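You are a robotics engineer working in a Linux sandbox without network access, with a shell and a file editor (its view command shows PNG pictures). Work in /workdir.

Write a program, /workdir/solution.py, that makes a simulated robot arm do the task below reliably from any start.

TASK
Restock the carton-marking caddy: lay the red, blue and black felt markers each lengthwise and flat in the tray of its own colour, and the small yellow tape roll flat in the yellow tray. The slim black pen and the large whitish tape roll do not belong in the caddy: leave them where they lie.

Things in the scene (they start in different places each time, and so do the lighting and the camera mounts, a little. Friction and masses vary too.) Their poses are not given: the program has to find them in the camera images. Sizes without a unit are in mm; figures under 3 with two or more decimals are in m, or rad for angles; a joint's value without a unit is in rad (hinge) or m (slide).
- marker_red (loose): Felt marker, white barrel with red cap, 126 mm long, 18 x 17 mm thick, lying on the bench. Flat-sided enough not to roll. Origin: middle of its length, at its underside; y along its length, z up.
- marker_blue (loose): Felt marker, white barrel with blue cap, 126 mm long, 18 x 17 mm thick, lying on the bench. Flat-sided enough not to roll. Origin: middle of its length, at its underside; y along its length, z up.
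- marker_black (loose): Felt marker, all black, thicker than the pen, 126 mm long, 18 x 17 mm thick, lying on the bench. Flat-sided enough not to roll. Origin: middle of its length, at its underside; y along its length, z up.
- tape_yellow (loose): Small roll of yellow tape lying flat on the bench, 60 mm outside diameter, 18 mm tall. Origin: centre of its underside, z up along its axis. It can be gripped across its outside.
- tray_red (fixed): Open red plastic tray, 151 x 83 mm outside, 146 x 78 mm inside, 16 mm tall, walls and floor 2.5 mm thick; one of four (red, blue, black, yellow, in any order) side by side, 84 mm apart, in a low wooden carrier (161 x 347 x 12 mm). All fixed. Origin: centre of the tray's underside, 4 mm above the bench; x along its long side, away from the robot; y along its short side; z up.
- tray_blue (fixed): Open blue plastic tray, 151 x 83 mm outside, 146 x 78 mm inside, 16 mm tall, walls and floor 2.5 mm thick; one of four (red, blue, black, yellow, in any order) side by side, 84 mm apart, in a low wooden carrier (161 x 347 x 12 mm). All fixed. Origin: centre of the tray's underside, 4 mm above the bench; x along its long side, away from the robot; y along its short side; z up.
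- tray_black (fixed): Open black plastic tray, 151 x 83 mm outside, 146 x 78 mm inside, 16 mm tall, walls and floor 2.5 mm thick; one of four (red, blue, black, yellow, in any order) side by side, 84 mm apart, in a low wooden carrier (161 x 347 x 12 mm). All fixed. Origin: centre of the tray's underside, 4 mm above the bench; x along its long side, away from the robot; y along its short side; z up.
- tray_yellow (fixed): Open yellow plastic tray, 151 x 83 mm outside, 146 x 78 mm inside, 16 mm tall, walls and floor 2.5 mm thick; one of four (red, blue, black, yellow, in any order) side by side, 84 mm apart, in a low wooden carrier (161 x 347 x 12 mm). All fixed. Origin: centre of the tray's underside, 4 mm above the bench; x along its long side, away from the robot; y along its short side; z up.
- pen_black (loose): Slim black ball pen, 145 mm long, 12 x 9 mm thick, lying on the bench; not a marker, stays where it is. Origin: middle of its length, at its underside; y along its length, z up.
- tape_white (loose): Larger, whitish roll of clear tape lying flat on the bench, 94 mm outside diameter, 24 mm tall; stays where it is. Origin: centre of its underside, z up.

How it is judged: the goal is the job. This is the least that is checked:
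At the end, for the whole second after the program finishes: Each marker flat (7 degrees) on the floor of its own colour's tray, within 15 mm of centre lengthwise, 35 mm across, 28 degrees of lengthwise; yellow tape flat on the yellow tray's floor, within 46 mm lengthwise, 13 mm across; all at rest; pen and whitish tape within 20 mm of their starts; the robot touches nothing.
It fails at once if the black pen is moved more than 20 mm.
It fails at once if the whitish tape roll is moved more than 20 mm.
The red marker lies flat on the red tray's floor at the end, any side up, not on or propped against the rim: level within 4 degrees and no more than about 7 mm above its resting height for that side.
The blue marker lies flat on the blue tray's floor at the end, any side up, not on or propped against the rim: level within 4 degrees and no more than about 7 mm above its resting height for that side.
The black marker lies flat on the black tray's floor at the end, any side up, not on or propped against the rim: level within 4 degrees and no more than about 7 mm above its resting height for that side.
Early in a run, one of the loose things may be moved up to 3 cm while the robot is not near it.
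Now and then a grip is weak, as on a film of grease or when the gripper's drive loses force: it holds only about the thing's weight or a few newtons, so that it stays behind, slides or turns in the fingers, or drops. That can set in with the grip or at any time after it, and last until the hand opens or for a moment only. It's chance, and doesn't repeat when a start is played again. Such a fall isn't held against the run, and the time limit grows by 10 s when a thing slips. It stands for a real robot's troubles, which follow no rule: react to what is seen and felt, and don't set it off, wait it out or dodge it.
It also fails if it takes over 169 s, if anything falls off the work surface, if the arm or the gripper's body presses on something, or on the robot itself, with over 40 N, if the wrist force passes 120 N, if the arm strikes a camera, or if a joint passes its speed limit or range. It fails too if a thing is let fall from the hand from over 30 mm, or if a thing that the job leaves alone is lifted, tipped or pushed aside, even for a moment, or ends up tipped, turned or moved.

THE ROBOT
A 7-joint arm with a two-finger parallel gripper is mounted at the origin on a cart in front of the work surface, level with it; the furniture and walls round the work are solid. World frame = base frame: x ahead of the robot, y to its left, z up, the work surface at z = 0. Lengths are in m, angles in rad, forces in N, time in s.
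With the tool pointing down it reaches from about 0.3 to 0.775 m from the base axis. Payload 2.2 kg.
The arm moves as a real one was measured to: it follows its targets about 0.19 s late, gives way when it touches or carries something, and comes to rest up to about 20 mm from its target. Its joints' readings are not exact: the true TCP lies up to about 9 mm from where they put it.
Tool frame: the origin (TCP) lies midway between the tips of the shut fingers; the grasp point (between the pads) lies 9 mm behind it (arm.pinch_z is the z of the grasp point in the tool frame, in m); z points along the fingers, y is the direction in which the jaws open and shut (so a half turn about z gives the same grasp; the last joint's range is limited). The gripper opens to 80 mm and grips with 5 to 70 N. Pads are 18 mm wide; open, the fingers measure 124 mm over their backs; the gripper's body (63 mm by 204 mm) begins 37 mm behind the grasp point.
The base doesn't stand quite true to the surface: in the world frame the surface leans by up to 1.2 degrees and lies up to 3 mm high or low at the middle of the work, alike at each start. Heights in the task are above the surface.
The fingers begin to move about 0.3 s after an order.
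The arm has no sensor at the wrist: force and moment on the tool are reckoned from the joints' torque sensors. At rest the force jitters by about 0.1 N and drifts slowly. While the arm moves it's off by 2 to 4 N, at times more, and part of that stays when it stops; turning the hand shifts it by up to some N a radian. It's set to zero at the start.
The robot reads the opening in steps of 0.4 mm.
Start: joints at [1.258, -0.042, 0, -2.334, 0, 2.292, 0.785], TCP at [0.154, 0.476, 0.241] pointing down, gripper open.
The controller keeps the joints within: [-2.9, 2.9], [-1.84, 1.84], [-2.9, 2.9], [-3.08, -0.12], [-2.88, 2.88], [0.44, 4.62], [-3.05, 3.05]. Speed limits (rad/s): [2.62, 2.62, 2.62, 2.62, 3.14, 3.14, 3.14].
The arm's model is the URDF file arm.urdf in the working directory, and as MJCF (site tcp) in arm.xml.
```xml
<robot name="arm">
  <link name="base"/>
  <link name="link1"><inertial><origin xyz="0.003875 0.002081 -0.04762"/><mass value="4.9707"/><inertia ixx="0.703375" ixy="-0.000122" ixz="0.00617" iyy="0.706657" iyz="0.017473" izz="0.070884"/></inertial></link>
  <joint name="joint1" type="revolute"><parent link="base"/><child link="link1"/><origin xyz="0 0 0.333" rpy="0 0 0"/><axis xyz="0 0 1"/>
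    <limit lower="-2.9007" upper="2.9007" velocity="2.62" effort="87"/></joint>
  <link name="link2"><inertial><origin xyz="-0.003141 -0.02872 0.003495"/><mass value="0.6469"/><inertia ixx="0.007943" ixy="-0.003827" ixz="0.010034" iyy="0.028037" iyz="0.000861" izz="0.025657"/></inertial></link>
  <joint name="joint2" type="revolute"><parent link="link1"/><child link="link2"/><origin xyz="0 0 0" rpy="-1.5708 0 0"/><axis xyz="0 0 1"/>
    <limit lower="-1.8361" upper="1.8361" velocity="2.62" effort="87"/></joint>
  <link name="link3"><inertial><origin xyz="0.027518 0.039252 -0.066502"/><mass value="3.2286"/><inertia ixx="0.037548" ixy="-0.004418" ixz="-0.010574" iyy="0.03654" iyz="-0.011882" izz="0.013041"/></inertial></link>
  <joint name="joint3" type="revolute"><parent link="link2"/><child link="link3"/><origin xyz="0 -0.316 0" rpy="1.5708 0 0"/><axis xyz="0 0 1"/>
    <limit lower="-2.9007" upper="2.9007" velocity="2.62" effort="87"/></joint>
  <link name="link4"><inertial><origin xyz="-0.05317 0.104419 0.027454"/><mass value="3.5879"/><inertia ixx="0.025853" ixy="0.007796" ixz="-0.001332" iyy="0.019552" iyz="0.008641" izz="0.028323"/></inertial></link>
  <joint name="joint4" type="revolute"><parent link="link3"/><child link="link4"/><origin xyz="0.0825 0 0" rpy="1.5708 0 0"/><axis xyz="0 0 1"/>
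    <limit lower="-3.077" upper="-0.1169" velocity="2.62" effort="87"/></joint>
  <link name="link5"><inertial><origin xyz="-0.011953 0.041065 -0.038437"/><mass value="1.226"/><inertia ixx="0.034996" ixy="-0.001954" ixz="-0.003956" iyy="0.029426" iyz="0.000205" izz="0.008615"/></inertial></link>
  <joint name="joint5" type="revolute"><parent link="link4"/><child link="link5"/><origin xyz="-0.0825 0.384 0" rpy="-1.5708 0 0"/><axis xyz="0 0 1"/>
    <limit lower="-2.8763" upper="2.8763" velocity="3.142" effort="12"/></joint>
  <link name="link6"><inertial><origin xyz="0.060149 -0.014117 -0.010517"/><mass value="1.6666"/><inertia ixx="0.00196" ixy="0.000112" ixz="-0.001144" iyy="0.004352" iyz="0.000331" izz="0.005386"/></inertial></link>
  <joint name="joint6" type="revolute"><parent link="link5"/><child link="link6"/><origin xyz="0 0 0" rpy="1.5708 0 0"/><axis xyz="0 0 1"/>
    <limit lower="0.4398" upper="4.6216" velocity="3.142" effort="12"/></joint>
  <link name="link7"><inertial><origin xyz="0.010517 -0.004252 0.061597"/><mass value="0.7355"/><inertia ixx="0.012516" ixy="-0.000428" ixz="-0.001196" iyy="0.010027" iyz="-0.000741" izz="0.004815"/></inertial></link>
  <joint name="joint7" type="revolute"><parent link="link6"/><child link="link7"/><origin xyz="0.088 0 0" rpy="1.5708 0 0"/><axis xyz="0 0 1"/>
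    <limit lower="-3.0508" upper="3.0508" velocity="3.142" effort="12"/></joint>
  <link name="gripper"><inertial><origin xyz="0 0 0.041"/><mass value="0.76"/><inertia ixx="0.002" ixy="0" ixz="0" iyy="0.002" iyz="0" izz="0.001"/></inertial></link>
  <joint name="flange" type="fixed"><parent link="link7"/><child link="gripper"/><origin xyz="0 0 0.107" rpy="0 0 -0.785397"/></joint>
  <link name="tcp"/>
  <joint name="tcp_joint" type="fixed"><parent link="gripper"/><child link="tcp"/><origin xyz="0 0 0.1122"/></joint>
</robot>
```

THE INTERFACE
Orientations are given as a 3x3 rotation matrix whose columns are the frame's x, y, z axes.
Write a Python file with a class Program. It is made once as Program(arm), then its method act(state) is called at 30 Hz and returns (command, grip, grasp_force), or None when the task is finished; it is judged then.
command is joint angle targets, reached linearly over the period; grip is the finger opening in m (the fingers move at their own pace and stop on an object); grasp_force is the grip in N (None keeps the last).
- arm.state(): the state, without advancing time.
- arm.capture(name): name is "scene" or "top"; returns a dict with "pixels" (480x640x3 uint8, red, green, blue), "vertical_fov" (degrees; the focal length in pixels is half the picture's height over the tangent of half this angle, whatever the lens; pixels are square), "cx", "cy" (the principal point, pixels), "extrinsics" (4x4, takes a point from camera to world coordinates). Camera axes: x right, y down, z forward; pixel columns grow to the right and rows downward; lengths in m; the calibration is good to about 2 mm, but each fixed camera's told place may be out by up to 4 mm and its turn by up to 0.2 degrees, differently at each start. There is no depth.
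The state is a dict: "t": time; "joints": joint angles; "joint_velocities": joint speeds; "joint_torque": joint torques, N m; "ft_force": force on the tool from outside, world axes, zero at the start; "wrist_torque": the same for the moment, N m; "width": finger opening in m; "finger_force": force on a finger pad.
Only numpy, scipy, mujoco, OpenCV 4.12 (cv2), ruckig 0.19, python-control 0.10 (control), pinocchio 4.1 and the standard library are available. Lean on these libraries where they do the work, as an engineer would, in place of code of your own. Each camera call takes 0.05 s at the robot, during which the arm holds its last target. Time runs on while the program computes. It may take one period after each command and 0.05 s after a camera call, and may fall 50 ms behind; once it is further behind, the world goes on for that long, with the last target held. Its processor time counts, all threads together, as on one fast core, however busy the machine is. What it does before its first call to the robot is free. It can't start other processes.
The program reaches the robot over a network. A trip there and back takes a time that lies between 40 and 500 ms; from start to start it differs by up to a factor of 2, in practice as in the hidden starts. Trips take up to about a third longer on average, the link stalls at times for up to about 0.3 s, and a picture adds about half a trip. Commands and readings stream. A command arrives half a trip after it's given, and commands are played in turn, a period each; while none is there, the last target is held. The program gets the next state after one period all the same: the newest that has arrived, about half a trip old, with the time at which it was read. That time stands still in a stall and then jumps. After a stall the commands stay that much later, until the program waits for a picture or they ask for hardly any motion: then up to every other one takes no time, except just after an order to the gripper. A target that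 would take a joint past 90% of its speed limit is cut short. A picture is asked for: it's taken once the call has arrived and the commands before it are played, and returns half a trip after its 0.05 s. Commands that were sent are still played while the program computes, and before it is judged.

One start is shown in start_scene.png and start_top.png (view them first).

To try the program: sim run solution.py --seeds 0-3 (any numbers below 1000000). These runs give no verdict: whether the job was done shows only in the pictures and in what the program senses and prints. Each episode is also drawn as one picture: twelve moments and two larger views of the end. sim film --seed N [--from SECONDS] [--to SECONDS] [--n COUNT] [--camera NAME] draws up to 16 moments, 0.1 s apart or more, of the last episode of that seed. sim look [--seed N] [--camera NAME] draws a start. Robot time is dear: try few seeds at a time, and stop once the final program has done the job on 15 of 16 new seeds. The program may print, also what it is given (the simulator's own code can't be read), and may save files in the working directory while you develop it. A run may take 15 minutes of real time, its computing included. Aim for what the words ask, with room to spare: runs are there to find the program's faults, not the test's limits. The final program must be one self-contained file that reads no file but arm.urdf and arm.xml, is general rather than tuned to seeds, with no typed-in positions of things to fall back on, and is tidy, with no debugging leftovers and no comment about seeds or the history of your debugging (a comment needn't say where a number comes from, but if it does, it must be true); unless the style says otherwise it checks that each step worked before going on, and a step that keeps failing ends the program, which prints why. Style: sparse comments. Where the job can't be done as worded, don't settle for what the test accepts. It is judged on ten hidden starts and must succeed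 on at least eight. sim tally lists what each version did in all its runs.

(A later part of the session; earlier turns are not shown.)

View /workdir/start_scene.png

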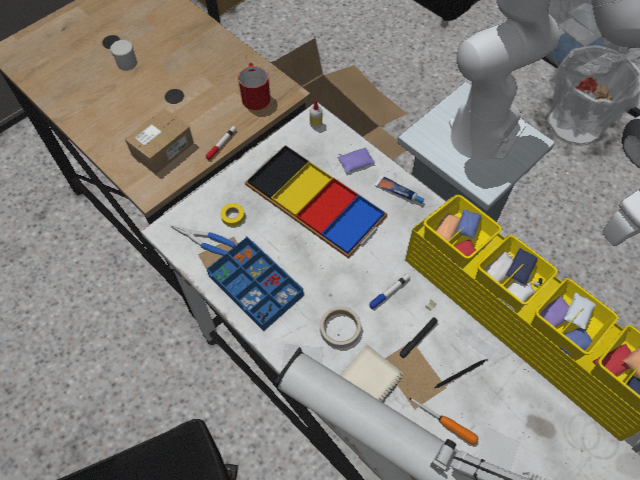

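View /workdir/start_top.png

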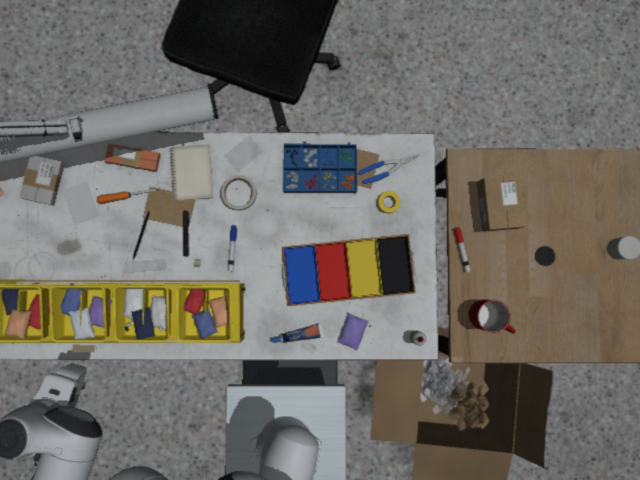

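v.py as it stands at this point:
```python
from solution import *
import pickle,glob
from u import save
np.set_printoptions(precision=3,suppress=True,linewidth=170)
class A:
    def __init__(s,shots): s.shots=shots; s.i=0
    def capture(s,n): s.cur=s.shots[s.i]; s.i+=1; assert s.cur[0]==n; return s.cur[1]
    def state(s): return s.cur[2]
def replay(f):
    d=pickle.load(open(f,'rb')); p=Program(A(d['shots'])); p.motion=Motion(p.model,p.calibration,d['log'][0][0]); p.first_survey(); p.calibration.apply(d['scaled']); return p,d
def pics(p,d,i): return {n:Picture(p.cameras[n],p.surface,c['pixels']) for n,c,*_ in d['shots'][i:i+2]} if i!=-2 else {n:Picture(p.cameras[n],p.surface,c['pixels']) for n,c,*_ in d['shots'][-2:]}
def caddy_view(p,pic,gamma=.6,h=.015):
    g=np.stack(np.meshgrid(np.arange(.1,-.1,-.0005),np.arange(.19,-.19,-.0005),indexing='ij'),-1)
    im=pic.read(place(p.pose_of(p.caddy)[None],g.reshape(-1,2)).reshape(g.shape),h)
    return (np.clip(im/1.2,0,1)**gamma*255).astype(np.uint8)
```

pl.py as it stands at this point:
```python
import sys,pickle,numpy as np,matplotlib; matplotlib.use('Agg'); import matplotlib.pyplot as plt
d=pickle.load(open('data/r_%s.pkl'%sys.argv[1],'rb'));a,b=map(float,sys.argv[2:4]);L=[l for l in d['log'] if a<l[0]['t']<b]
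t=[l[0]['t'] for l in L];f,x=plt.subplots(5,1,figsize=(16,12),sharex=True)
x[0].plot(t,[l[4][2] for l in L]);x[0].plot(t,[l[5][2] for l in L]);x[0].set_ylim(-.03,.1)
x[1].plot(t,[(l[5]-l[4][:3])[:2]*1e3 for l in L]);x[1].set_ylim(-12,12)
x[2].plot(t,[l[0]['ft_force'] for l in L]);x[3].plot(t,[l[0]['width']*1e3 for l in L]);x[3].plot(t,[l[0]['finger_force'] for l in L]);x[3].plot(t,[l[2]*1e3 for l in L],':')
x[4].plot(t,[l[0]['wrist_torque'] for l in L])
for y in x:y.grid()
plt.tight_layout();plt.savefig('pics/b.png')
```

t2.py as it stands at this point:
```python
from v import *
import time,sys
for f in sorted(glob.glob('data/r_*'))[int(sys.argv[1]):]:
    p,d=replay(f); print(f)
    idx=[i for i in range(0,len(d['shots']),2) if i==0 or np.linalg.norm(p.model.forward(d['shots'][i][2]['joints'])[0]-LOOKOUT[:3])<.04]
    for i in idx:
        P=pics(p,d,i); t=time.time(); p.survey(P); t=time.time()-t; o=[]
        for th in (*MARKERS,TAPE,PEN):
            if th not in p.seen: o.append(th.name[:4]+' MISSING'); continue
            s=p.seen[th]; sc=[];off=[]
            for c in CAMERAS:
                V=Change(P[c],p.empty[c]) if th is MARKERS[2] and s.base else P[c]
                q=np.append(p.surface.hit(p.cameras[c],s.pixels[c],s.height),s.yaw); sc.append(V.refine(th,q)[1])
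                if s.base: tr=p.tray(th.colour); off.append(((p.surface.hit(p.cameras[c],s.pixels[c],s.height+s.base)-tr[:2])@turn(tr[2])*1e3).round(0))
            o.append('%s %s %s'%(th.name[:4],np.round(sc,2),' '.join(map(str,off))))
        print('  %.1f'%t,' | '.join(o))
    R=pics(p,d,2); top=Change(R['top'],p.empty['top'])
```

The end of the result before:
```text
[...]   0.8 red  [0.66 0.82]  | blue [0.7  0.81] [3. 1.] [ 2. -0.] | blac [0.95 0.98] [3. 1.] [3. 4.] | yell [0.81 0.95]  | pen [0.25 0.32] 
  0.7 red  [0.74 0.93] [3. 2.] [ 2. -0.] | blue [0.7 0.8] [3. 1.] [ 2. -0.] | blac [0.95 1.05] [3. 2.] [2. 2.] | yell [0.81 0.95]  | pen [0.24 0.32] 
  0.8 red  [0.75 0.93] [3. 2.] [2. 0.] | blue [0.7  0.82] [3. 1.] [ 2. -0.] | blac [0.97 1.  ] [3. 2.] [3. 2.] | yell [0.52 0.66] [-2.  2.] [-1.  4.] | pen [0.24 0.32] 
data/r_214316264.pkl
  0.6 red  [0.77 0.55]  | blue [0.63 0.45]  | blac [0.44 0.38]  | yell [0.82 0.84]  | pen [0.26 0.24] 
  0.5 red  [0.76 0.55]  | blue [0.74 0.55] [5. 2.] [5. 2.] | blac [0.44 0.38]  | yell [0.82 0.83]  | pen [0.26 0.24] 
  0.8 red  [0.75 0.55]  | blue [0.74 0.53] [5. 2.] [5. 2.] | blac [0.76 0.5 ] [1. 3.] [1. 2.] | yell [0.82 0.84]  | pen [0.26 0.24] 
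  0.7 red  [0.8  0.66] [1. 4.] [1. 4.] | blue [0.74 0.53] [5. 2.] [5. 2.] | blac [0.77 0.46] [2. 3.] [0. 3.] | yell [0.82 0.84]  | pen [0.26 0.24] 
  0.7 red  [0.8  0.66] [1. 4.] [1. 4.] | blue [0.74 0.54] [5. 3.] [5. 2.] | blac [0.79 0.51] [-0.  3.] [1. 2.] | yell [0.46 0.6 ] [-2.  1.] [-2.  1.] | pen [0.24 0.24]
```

```bash
cd /workdir; sim run dev.py --seeds 3-8 > o1.txt; sed -E 's/; (pen|whiti) \[[^]]*\]//g' o1.txt
```

```text
seed 3: ran (91.69 s, 4.78 s of it while the program computed)
  peaks (forces smoothed over 0.04 s; joint_speed as a share of its limit): {'wrist_N': 12.67, 'joint_speed': 0.6}
  printed:
    id 214643808
       0.0 red m [ 0.533  0.402 -0.022]; blue  [ 0.521 -0.483  6.198]; black [0.512 0.147 2.957]; yello [ 0.643 -0.269  0.   ]
       3.8 MOVED pen [ 0.004  0.    -0.01 ]
      10.0   touch h=2.9 exp 0.0 xyerr [ 0.4  0.5 -2.2]
      11.1 picked black marker [ 0.511  0.146  0.003 -0.184  0.2    0.   ] w 14.6 f 35.0
      18.8   touch h=8.2 exp 6.5 xyerr [ 1.2 -0.6 -2.2]
      22.2 red m [ 0.513  0.403 -0.027]; blue  [ 0.518 -0.486  6.208]; black IN [ 4.6 12.8] -0deg; yello [ 0.641 -0.269  0.   ]
      32.0   touch h=3.6 exp 0.0 xyerr [ 0.   0.3 -2.2]
      33.1 picked red marker [ 0.513  0.403  0.008 -0.027  0.2    0.   ] w 14.6 f 34.7
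      41.0   touch h=8.4 exp 6.5 xyerr [ 0.7 -1.1 -2.2]
      44.3 red m IN [ 2.2 -0.5] 0deg; blue  [ 0.518 -0.486  6.196]; black IN [ 5.4 12.9] -1deg; yello [ 0.641 -0.269  0.   ]
      54.1   touch h=0.8 exp 0.0 xyerr [ 0.4 -0.4 -2.1]
      55.2 picked blue marker [ 0.518 -0.485 -0.009 -0.087  0.     0.   ] w 15.0 f 35.0
      62.7   touch h=6.2 exp 6.5 xyerr [ 1.2 -1.2 -2.1]
      66.0 red m IN [ 2.4 -0.5] 0deg; blue  IN [1.2 0.4] 1deg; black IN [ 4.6 12.8] -0deg; yello [ 0.641 -0.268  0.   ]
      75.8   touch h=2.1 exp 0.0 xyerr [ 0.4 -0.3 -2.1]
      76.9 picked yellow tape [ 0.641 -0.268 -0.005  0.953  0.     0.   ] w 58.5 f 35.0
      84.5   touch h=7.2 exp 6.5 xyerr [ 2.9 -0.8 -2.2]
      88.6 red m IN [ 2.3 -0.7] -0deg; blue  IN [1.1 0.3] 1deg; black IN [ 4.1 13.1] 0deg; yello IN [-0.3  0.4] 5deg
    The caddy is restocked.
    cal [ 0.3  1.1  0.6 -0.4 -0.2 -0.2  0.  -0.5  0.5 -0.2  0.8 -0.3 -0.3 -0.8 -0.1  0.1  0.3  0.9 -0.2 -0.1  0.5  1.3]
seed 4: ran (89.34 s, 3.98 s of it while the program computed)
  peaks (forces smoothed over 0.04 s; joint_speed as a share of its limit): {'wrist_N': 13.1, 'joint_speed': 0.59}
  printed:
    id 214643936
       0.0 red m [ 0.521 -0.478 -0.02 ]; blue  [0.52  0.158 0.007]; black [0.554 0.254 2.992]; yello [ 0.636 -0.283  0.   ]
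       9.7   touch h=1.3 exp 0.0 xyerr [ 0.4  0.2 -2.1]
      10.8 picked blue marker [0.523 0.157 0.006 0.007 0.2   0.   ] w 15.0 f 34.8
      18.2   touch h=7.7 exp 6.5 xyerr [ 0.7 -0.9 -2.1]
      21.5 red m [ 0.514 -0.467 -0.01 ]; blue  IN [1.6 0.3] -2deg; black [0.557 0.252 2.992]; yello [ 0.639 -0.286  0.   ]
      30.8   touch h=2.5 exp 0.0 xyerr [ 0.1  0.4 -2.1]
      31.9 picked black marker [ 0.557  0.252  0.006 -0.15   0.2    0.   ] w 14.6 f 35.0
      39.9   touch h=8.5 exp 6.5 xyerr [ 0.3 -1.2 -2.3]
      43.4 red m [ 0.514 -0.467 -0.007]; blue  IN [1.6 0.4] -2deg; black IN [1.5 0.1] 1deg; yello [ 0.639 -0.286  0.   ]
      53.0   touch h=-1.0 exp 0.0 xyerr [ 0.2 -0.4 -2.1]
      54.0 picked red marker [ 0.514 -0.467 -0.008 -0.007  0.     0.   ] w 15.0 f 35.0
      55.5    held: w 14.6 f 14.8
      55.6    held: w 14.6 f 35.0
      61.8   touch h=8.0 exp 6.5 xyerr [ 2.6 -0.9 -2.3]
      65.0 red m IN [1.5 0.3] 2deg; blue  IN [1.7 0.3] -2deg; black IN [1.3 0. ] 1deg; yello [ 0.639 -0.286  0.   ]
      74.3   touch h=2.7 exp 0.0 xyerr [ 0.  -0.2 -2.1]
      75.3 picked yellow tape [ 0.639 -0.285 -0.005  1.081  0.     0.   ] w 58.1 f 35.0
      75.3   tight lay (array([ 0.455, -0.007,  0.007,  1.604, -0.12 ,  0.   ]), 0.078, 0.019763953138164203)
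      76.7    held: w 58.5 f 11.0
      76.8    held: w 58.1 f 35.1
      77.5   tight lay (array([ 0.455, -0.008,  0.006,  1.604, -0.12 ,  0.   ]), 0.078, 0.019318755888780563)
      82.5   touch h=13.3 exp 6.5 xyerr [ 2.5  0.9 -2.5]
      86.4 red m IN [1.5 0.3] 1deg; blue  IN [1.6 0.2] -2deg; black IN [1.2 0.1] 0deg; yello IN [-0.6  0.7] -2deg
    The caddy is restocked.
    cal [ 0.1  0.7  0.6 -0.8 -0.3 -0.2  0.   0.4 -0.4  1.2 -0.3 -0.9  1.1  0.2 -0.  -0.4  0.1 -0.1 -1.  -0.1  0.8  1.3]
seed 5: ran (96.36 s, 4.07 s of it while the program computed)
  peaks (forces smoothed over 0.04 s; joint_speed as a share of its limit): {'wrist_N': 16.62, 'joint_speed': 0.67}
  printed:
    id 214643852
       0.0 red m [0.521 0.143 0.227]; blue  [0.556 0.24  5.962]; black [ 0.522 -0.479  3.022]; yello [0.676 0.098 0.   ]
       4.2 MOVED blue marker [ 0.018 -0.014  0.   ]
      10.4   touch h=0.0 exp 0.0 xyerr [ 0.8  0.4 -2.1]
      11.7 picked red marker [0.52  0.142 0.005 0.227 0.2   0.   ] w 15.4 f 33.9
      19.9   touch h=7.1 exp 6.5 xyerr [ 0.1 -0.9 -2.1]
      23.4 red m IN [2.2 0.4] -3deg; blue  [0.574 0.226 5.962]; black [ 0.519 -0.484  3.014]; yello [0.675 0.098 0.   ]
      32.9   touch h=3.1 exp 0.0 xyerr [ 0.3  0.6 -2.1]
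      33.9 picked blue marker [ 0.574  0.226  0.004 -0.322  0.2    0.   ] w 14.6 f 34.9
      42.1   touch h=8.7 exp 6.5 xyerr [ 0.7 -1.  -2.2]
      45.5 red m IN [2.2 0.3] -3deg; blue  IN [ 2.  -0.1] -0deg; black [ 0.52  -0.484  3.014]; yello [0.675 0.098 0.   ]
      55.6   touch h=-0.4 exp 0.0 xyerr [ 0.4 -0.3 -2.1]
      56.9 picked black marker [ 0.52  -0.483 -0.009 -0.127  0.     0.   ] w 15.0 f 34.8
      65.3   touch h=6.6 exp 6.5 xyerr [ 1.7 -0.4 -2.1]
      68.7 red m IN [1.9 0.1] -3deg; blue  IN [ 1.9 -0.1] -1deg; black IN [ 0.8 -7.9] 1deg; yello [0.675 0.098 0.   ]
      79.4   touch h=2.5 exp 0.0 xyerr [-0.2  0.3 -2.1]
      80.5 picked yellow tape [ 0.675  0.098  0.002 -1.678  0.     0.   ] w 58.5 f 34.9
      80.5    held: w 58.9 f 14.7
      88.9   touch h=7.0 exp 6.5 xyerr [ 8.  -1.2 -2.4]
      93.2 red m IN [2. 0.] -3deg; blue  IN [ 1.8 -0.1] -1deg; black IN [ 2.1 -8.2] 1deg; yello IN [5.2 1.4] 6deg
    The caddy is restocked.
    cal [ 0.2  1.3  0.4 -0.7 -0.2 -0.4  0.  -0.1 -0.2  0.7 -0.2 -0.1  0.7 -1.  -0.3 -0.1  0.3  0.3 -0.9 -0.3  0.7  1.3]
seed 6: ran (156.62 s, 7.1 s of it while the program computed)
  peaks (forces smoothed over 0.04 s; joint_speed as a share of its limit): {'wrist_N': 15.57, 'joint_speed': 0.65}
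  printed:
    id 214643802
       0.0 red m [0.527 0.257 0.212]; blue  [ 0.529 -0.482  6.166]; black [0.551 0.387 0.018]; yello [ 0.638 -0.282  0.   ]
       9.5   touch h=1.7 exp 0.0 xyerr [ 0.5  0.4 -2.1]
      10.7 picked red marker [0.526 0.256 0.006 0.212 0.2   0.   ] w 16.6 f 34.8
      19.1   touch h=15.9 exp 6.5 xyerr [ 0.4 -1.5 -5.8]
      19.6    held: w 16.6 f 6.0
      21.7   touch h=11.1 exp 6.5 xyerr [ 2.7 -1.7 -3.5]
      25.0 red m IN [-16.   -2.9] 3deg; blue  [ 0.526 -0.485  6.161]; black [0.55  0.387 0.02 ]; yello [ 0.636 -0.283  0.   ]
      25.0   tight grasp (array([ 0.423, -0.055,  0.014,  0.167,  0.   ,  0.   ]), 0.03, 0.008760233172894519)
      27.9   tight grasp (array([ 0.423, -0.055,  0.014,  0.167, -0.12 ,  0.   ]), 0.03, 0.008721266871565174)
      34.7   touch h=5.8 exp 13.2 xyerr [ 0.4  0.1 -2. ]
      35.7 picked red marker [ 0.423 -0.055  0.014  0.167 -0.12   0.   ] w 15.0 f 34.5
      35.7    held: w 14.6 f 15.5
      43.0   touch h=7.3 exp 6.5 xyerr [ 6.4 -1.5 -2. ]
      46.3 red m IN [ 8.9 -5.2] 0deg; blue  [ 0.526 -0.485  6.161]; black [0.55  0.387 0.018]; yello [ 0.636 -0.283  0.   ]
      56.6   touch h=2.8 exp 0.0 xyerr [-0.2  0.3 -2.2]
      57.6 picked black marker [0.55  0.387 0.008 0.018 0.2   0.   ] w 14.6 f 34.8
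      66.8   touch h=8.0 exp 6.5 xyerr [ 0.2 -1.2 -2.2]
      70.4 red m IN [ 8.8 -5.5] -1deg; blue  [ 0.526 -0.485  6.166]; black IN [ 1.1 16.7] 0deg; yello [ 0.636 -0.283  0.   ]
      80.5   touch h=0.1 exp 0.0 xyerr [ 0.4 -0.  -2.1]
      81.6 picked blue marker [ 0.526 -0.484 -0.008 -0.117 -0.12   0.   ] w 15.0 f 35.0
      89.7   touch h=7.1 exp 6.5 xyerr [ 0.9 -0.2 -2.1]
      93.0 red m IN [ 8.9 -5. ] 0deg; blue  IN [3.4 3.3] 1deg; black IN [ 2.1 16.6] 0deg; yello [ 0.636 -0.282  0.   ]
     103.8   touch h=2.2 exp 0.0 xyerr [-0.5 -0.7 -2.1]
     105.0 picked yellow tape [ 0.636 -0.282 -0.005  1.17   0.     0.   ] w 58.5 f 35.0
     105.1    held: w 58.9 f 14.7
     105.7    held: w 55.8 f 0.0
     105.8    held: w 48.9 f 0.0
     105.8    held: w 38.9 f 0.0
    Attempt 1 on the yellow tape: the yellow tape slipped from the fingers.
     109.3 red m IN [10. -5.] -1deg; blue  IN [3.4 3.3] 1deg; black IN [ 1.3 17. ] 1deg; yello [ 0.639 -0.283  0.   ]
     109.3   tight grasp (array([ 0.449, -0.053,  0.012,  0.105,  0.   ,  0.   ]), 0.03, 0.00685212631301036)
     112.5   tight grasp (array([ 0.449, -0.053,  0.012,  0.105, -0.12 ,  0.   ]), 0.03, 0.006851227736048183)
     119.1   touch h=7.2 exp 13.2 xyerr [ 0.4 -0.  -2. ]
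     120.1 picked red marker [ 0.449 -0.053  0.012  0.105 -0.12   0.   ] w 15.0 f 35.7
     126.8   touch h=8.4 exp 6.5 xyerr [ 0.4 -0.6 -1.9]
     130.0 red m IN [-1.1 -0.7] 0deg; blue  IN [3.3 3.3] 1deg; black IN [ 3.5 16.8] 0deg; yello [ 0.639 -0.283  0.   ]
     140.2   touch h=1.1 exp 0.0 xyerr [ 0.1 -0.1 -2.1]
     141.2 picked yellow tape [ 0.639 -0.283 -0.003  1.17   0.     0.   ] w 58.5 f 35.0
     149.1   touch h=8.4 exp 6.5 xyerr [ 2.6 -1.7 -2.2]
     153.5 red m IN [-1.3 -1. ] 0deg; blue  IN [3.4 3.6] 2deg; black IN [ 3.1 16.5] 1deg; yello IN [-0.2 -1. ] -7deg
    The caddy is restocked.
    cal [ 0.4  0.9  0.8 -0.6 -0.2 -0.3  0.  -0.1  0.2 -0.4  0.7  0.4 -0.3 -1.4 -0.1 -0.1  0.   0.3 -0.4 -0.1  1.   1.3]
seed 7: ran (100.03 s, 4.47 s of it while the program computed)
  peaks (forces smoothed over 0.04 s; joint_speed as a share of its limit): {'wrist_N': 15.67, 'joint_speed': 0.6}
  printed:
    id 214765606
       0.0 red m [ 0.523  0.364 -0.03 ]; blue  [ 0.517  0.132 -0.005]; black [0.557 0.267 0.115]; yello [ 0.646 -0.264  0.   ]
      10.5   touch h=-1.0 exp 0.0 xyerr [ 0.8  0.3 -2.1]
      11.8 picked blue marker [ 0.516  0.131  0.007 -0.005  0.2    0.   ] w 14.6 f 35.0
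      19.7   touch h=7.7 exp 6.5 xyerr [ 1.1 -1.2 -2.1]
      23.1 red m [ 0.522  0.362 -0.03 ]; blue  IN [2.5 1.2] -0deg; black [0.556 0.265 0.11 ]; yello [ 0.667 -0.259  0.   ]
      32.8   touch h=1.5 exp 0.0 xyerr [ 0.4  0.5 -2. ]
      34.0 picked black marker [0.556 0.265 0.006 0.11  0.2   0.   ] w 14.6 f 35.0
      34.1    held: w 15.0 f 6.2
      34.6    held: w 14.6 f 35.0
      42.6   touch h=13.7 exp 6.5 xyerr [ 0.6 -1.6 -2.1]
      43.1    held: w 14.6 f 5.8
      45.3   touch h=13.1 exp 6.5 xyerr [ 2.  -1.9 -7.2]
      48.9 red m [ 0.522  0.362 -0.032]; blue  IN [2.4 1. ] -0deg; black IN [ 1.3 16.6] 2deg; yello [ 0.667 -0.259  0.   ]
      59.5   touch h=1.9 exp 0.0 xyerr [-0.   0.5 -2.1]
      60.8 picked red marker [ 0.522  0.362  0.008 -0.032  0.2    0.   ] w 15.0 f 35.0
      69.5   touch h=8.4 exp 6.5 xyerr [ 1.8 -1.  -2.1]
      72.9 red m IN [2.6 0.2] -2deg; blue  IN [2.3 1.1] -0deg; black IN [ 2.5 16.9] 2deg; yello [ 0.667 -0.259  0.   ]
      72.9   tight grasp (array([ 0.667, -0.259, -0.005,  0.484,  0.   ,  0.   ]), 0.08, 0.011318562731490083)
      76.7   tight grasp (array([ 0.667, -0.259, -0.005,  0.484,  0.   ,  0.   ]), 0.08, 0.011426358531742424)
      83.4   touch h=0.7 exp 0.0 xyerr [ 0.9  0.5 -2.1]
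      84.4 picked yellow tape [ 0.667 -0.259 -0.005  0.484  0.     0.   ] w 58.5 f 35.0
      92.7   touch h=7.2 exp 6.5 xyerr [ 0.5 -0.4 -2. ]
      96.8 red m IN [2.7 0.2] -2deg; blue  IN [2.5 1.2] -1deg; black IN [ 1.1 16.7] 2deg; yello IN [-2.4  2.5] 2deg
    The caddy is restocked.
    cal [ 0.4  1.1  0.6 -0.8 -0.1 -0.3 -0.   0.1  0.1 -0.4 -0.1  0.8 -0.4 -0.1 -0.3  0.8 -0.5 -0.6  0.4 -0.2  0.3  1.3]
seed 8: ran (112.47 s, 4.83 s of it while the program computed)
  peaks (forces smoothed over 0.04 s; joint_speed as a share of its limit): {'wrist_N': 13.07, 'joint_speed': 0.68}
  printed:
    id 214779271
       0.0 red m [0.537 0.264 6.208]; blue  [ 0.515 -0.478  0.06 ]; black [0.532 0.361 2.892]; yello [0.68  0.118 0.   ]
       3.9 MOVED red marker [ 0.016  0.005 -0.005]
      10.1   touch h=3.7 exp 0.0 xyerr [ 0.2  0.3 -2.1]
      11.3 picked red marker [ 0.553  0.267  0.005 -0.08   0.2    0.   ] w 14.6 f 35.0
      19.7   touch h=7.9 exp 6.5 xyerr [ 1.2 -1.1 -2.2]
      23.3 red m IN [3.1 0.5] 0deg; blue  [ 0.513 -0.483  0.06 ]; black [0.531 0.36  2.895]; yello [0.679 0.117 0.   ]
      33.4   touch h=2.6 exp 0.0 xyerr [ 0.1  0.5 -2.2]
      34.6 picked black marker [ 0.531  0.36   0.008 -0.247  0.2    0.   ] w 14.6 f 34.9
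      34.8    held: w 14.6 f 19.7
    Attempt 1 on the black marker: the black marker slipped from the fingers.
      39.1 red m IN [3.1 0.4] 0deg; blue  [ 0.512 -0.483  0.062]; black [0.535 0.363 2.902]; yello [0.679 0.117 0.   ]
      48.8   touch h=2.4 exp 0.0 xyerr [ 0.1  0.5 -2. ]
      50.0 picked black marker [ 0.535  0.363  0.008 -0.239  0.2    0.   ] w 14.6 f 34.8
      59.1   touch h=8.5 exp 6.5 xyerr [ 0.6 -1.8 -2.3]
      62.8 red m IN [3.  0.3] 0deg; blue  [ 0.512 -0.483  0.06 ]; black IN [ 6.9 16.9] 1deg; yello [0.678 0.117 0.   ]
      72.9   touch h=-0.6 exp 0.0 xyerr [ 0.5 -0.1 -2.1]
      74.0 picked blue marker [ 0.512 -0.482 -0.008  0.06  -0.12   0.   ] w 15.0 f 35.0
      81.8   touch h=7.8 exp 6.5 xyerr [ 0.5 -0.5 -1.9]
      85.0 red m IN [3.  0.2] -1deg; blue  IN [-1.5 -1.4] -2deg; black IN [ 1.6 16.4] 1deg; yello [0.678 0.117 0.   ]
      96.1   touch h=2.6 exp 0.0 xyerr [-0.7  0.4 -2.1]
      97.2 picked yellow tape [ 0.678  0.117  0.004 -1.485  0.     0.   ] w 58.5 f 35.0
     105.3   touch h=8.6 exp 6.5 xyerr [ 2.  -1.1 -2.1]
     109.3 red m IN [2.8 0.5] 1deg; blue  IN [-1.5 -1.4] -1deg; black IN [ 1.  16.6] 1deg; yello IN [-1.3  1.1] -5deg
    The caddy is restocked.
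    cal [ 0.2  1.   0.5 -0.3 -0.2 -0.3 -0.  -0.4  0.3  0.1 -0.2 -0.7  0.1 -1.  -0.7  0.2  0.3  1.5  0.  -0.1  0.9  1.4]
seed 3 drawn, picture: /workdir/pics/film_29_3.png
seed 4 drawn, picture: /workdir/pics/film_29_4.png
seed 5 drawn, picture: /workdir/pics/film_29_5.png
seed 6 drawn, picture: /workdir/pics/film_29_6.png
seed 7 drawn, picture: /workdir/pics/film_29_7.png
seed 8 drawn, picture: /workdir/pics/film_29_8.png
6 run
```

```bash
cd /workdir; python3 -c "
from v import *
o=[]
for f in sorted(glob.glob('data/r_*'))[3:]:
    p,d=replay(f); P=pics(p,d,-2); o.append(np.hstack([caddy_view(p,P[c]) for c in CAMERAS])); print(f)
save('a',cv2.resize(np.vstack(o),None,fx=.75,fy=.75))"; python3 pl.py 214643852 78 93; python3 t2.py 3 | awk '/^data/{print l; print} {l=$0} END{print l}'
```

View /workdir/pics/a.png

View /workdir/pics/b.png

```text
data/r_214643802.pkl
data/r_214643808.pkl
data/r_214643852.pkl
data/r_214643936.pkl
data/r_214765606.pkl
data/r_214779271.pkl

data/r_214643802.pkl
  0.7 red  [0.55 0.66] [-1. -1.] [-3. -1.] | blue [0.53 0.56] [4. 4.] [3. 4.] | blac [0.35 0.28] [ 2. 16.] [ 6. 18.] | yell [0.47 0.62] [-0. -1.] [-1. -1.] | pen [0.21 0.29] 
data/r_214643808.pkl
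  0.8 red  [0.8  0.87] [ 3. -0.] [ 1. -1.] | blue [0.7  0.78] [2. 1.] [ 0. -1.] | blac [0.9  0.83] [ 3. 12.] [ 6. 16.] | yell [0.53 0.66] [-0.  0.] [-0.  1.] | pen [0.31 0.42] 
data/r_214643852.pkl
  0.8 red  [0.79 0.85] [2. 1.] [ 1. -1.] | blue [0.7 0.8] [2. 1.] [ 1. -2.] | blac [0.75 0.95] [  3. -12.] [1. 0.] | yell [0.49 0.69] [5. 1.] [6. 2.] | pen [0.29 0.41] 
data/r_214643936.pkl
  0.7 red  [0.85 0.68] [2. 1.] [ 1. -1.] | blue [0.72 0.58] [2. 1.] [ 1. -1.] | blac [0.71 0.56] [1. 0.] [ 1. -0.] | yell [0.42 0.62] [-1.  1.] [-1.  1.] | pen [0.32 0.34] 
data/r_214765606.pkl
  0.8 red  [0.89 0.76] [3. 1.] [ 2. -0.] | blue [0.77 0.62] [3. 2.] [1. 0.] | blac [0.92 0.3 ] [-1. 15.] [ 6. 20.] | yell [0.46 0.65] [-2.  2.] [-2.  3.] | pen [0.31 0.24] 
data/r_214779271.pkl
  0.7 red  [0.79 0.66] [4. 1.] [ 1. -0.] | blue [0.68 0.56] [-1. -1.] [-3. -3.] | blac [0.84 0.24] [ 2. 15.] [-0. 19.] | yell [0.48 0.63] [-1.  1.] [-1.  0.] | pen [0.31 0.28]
```

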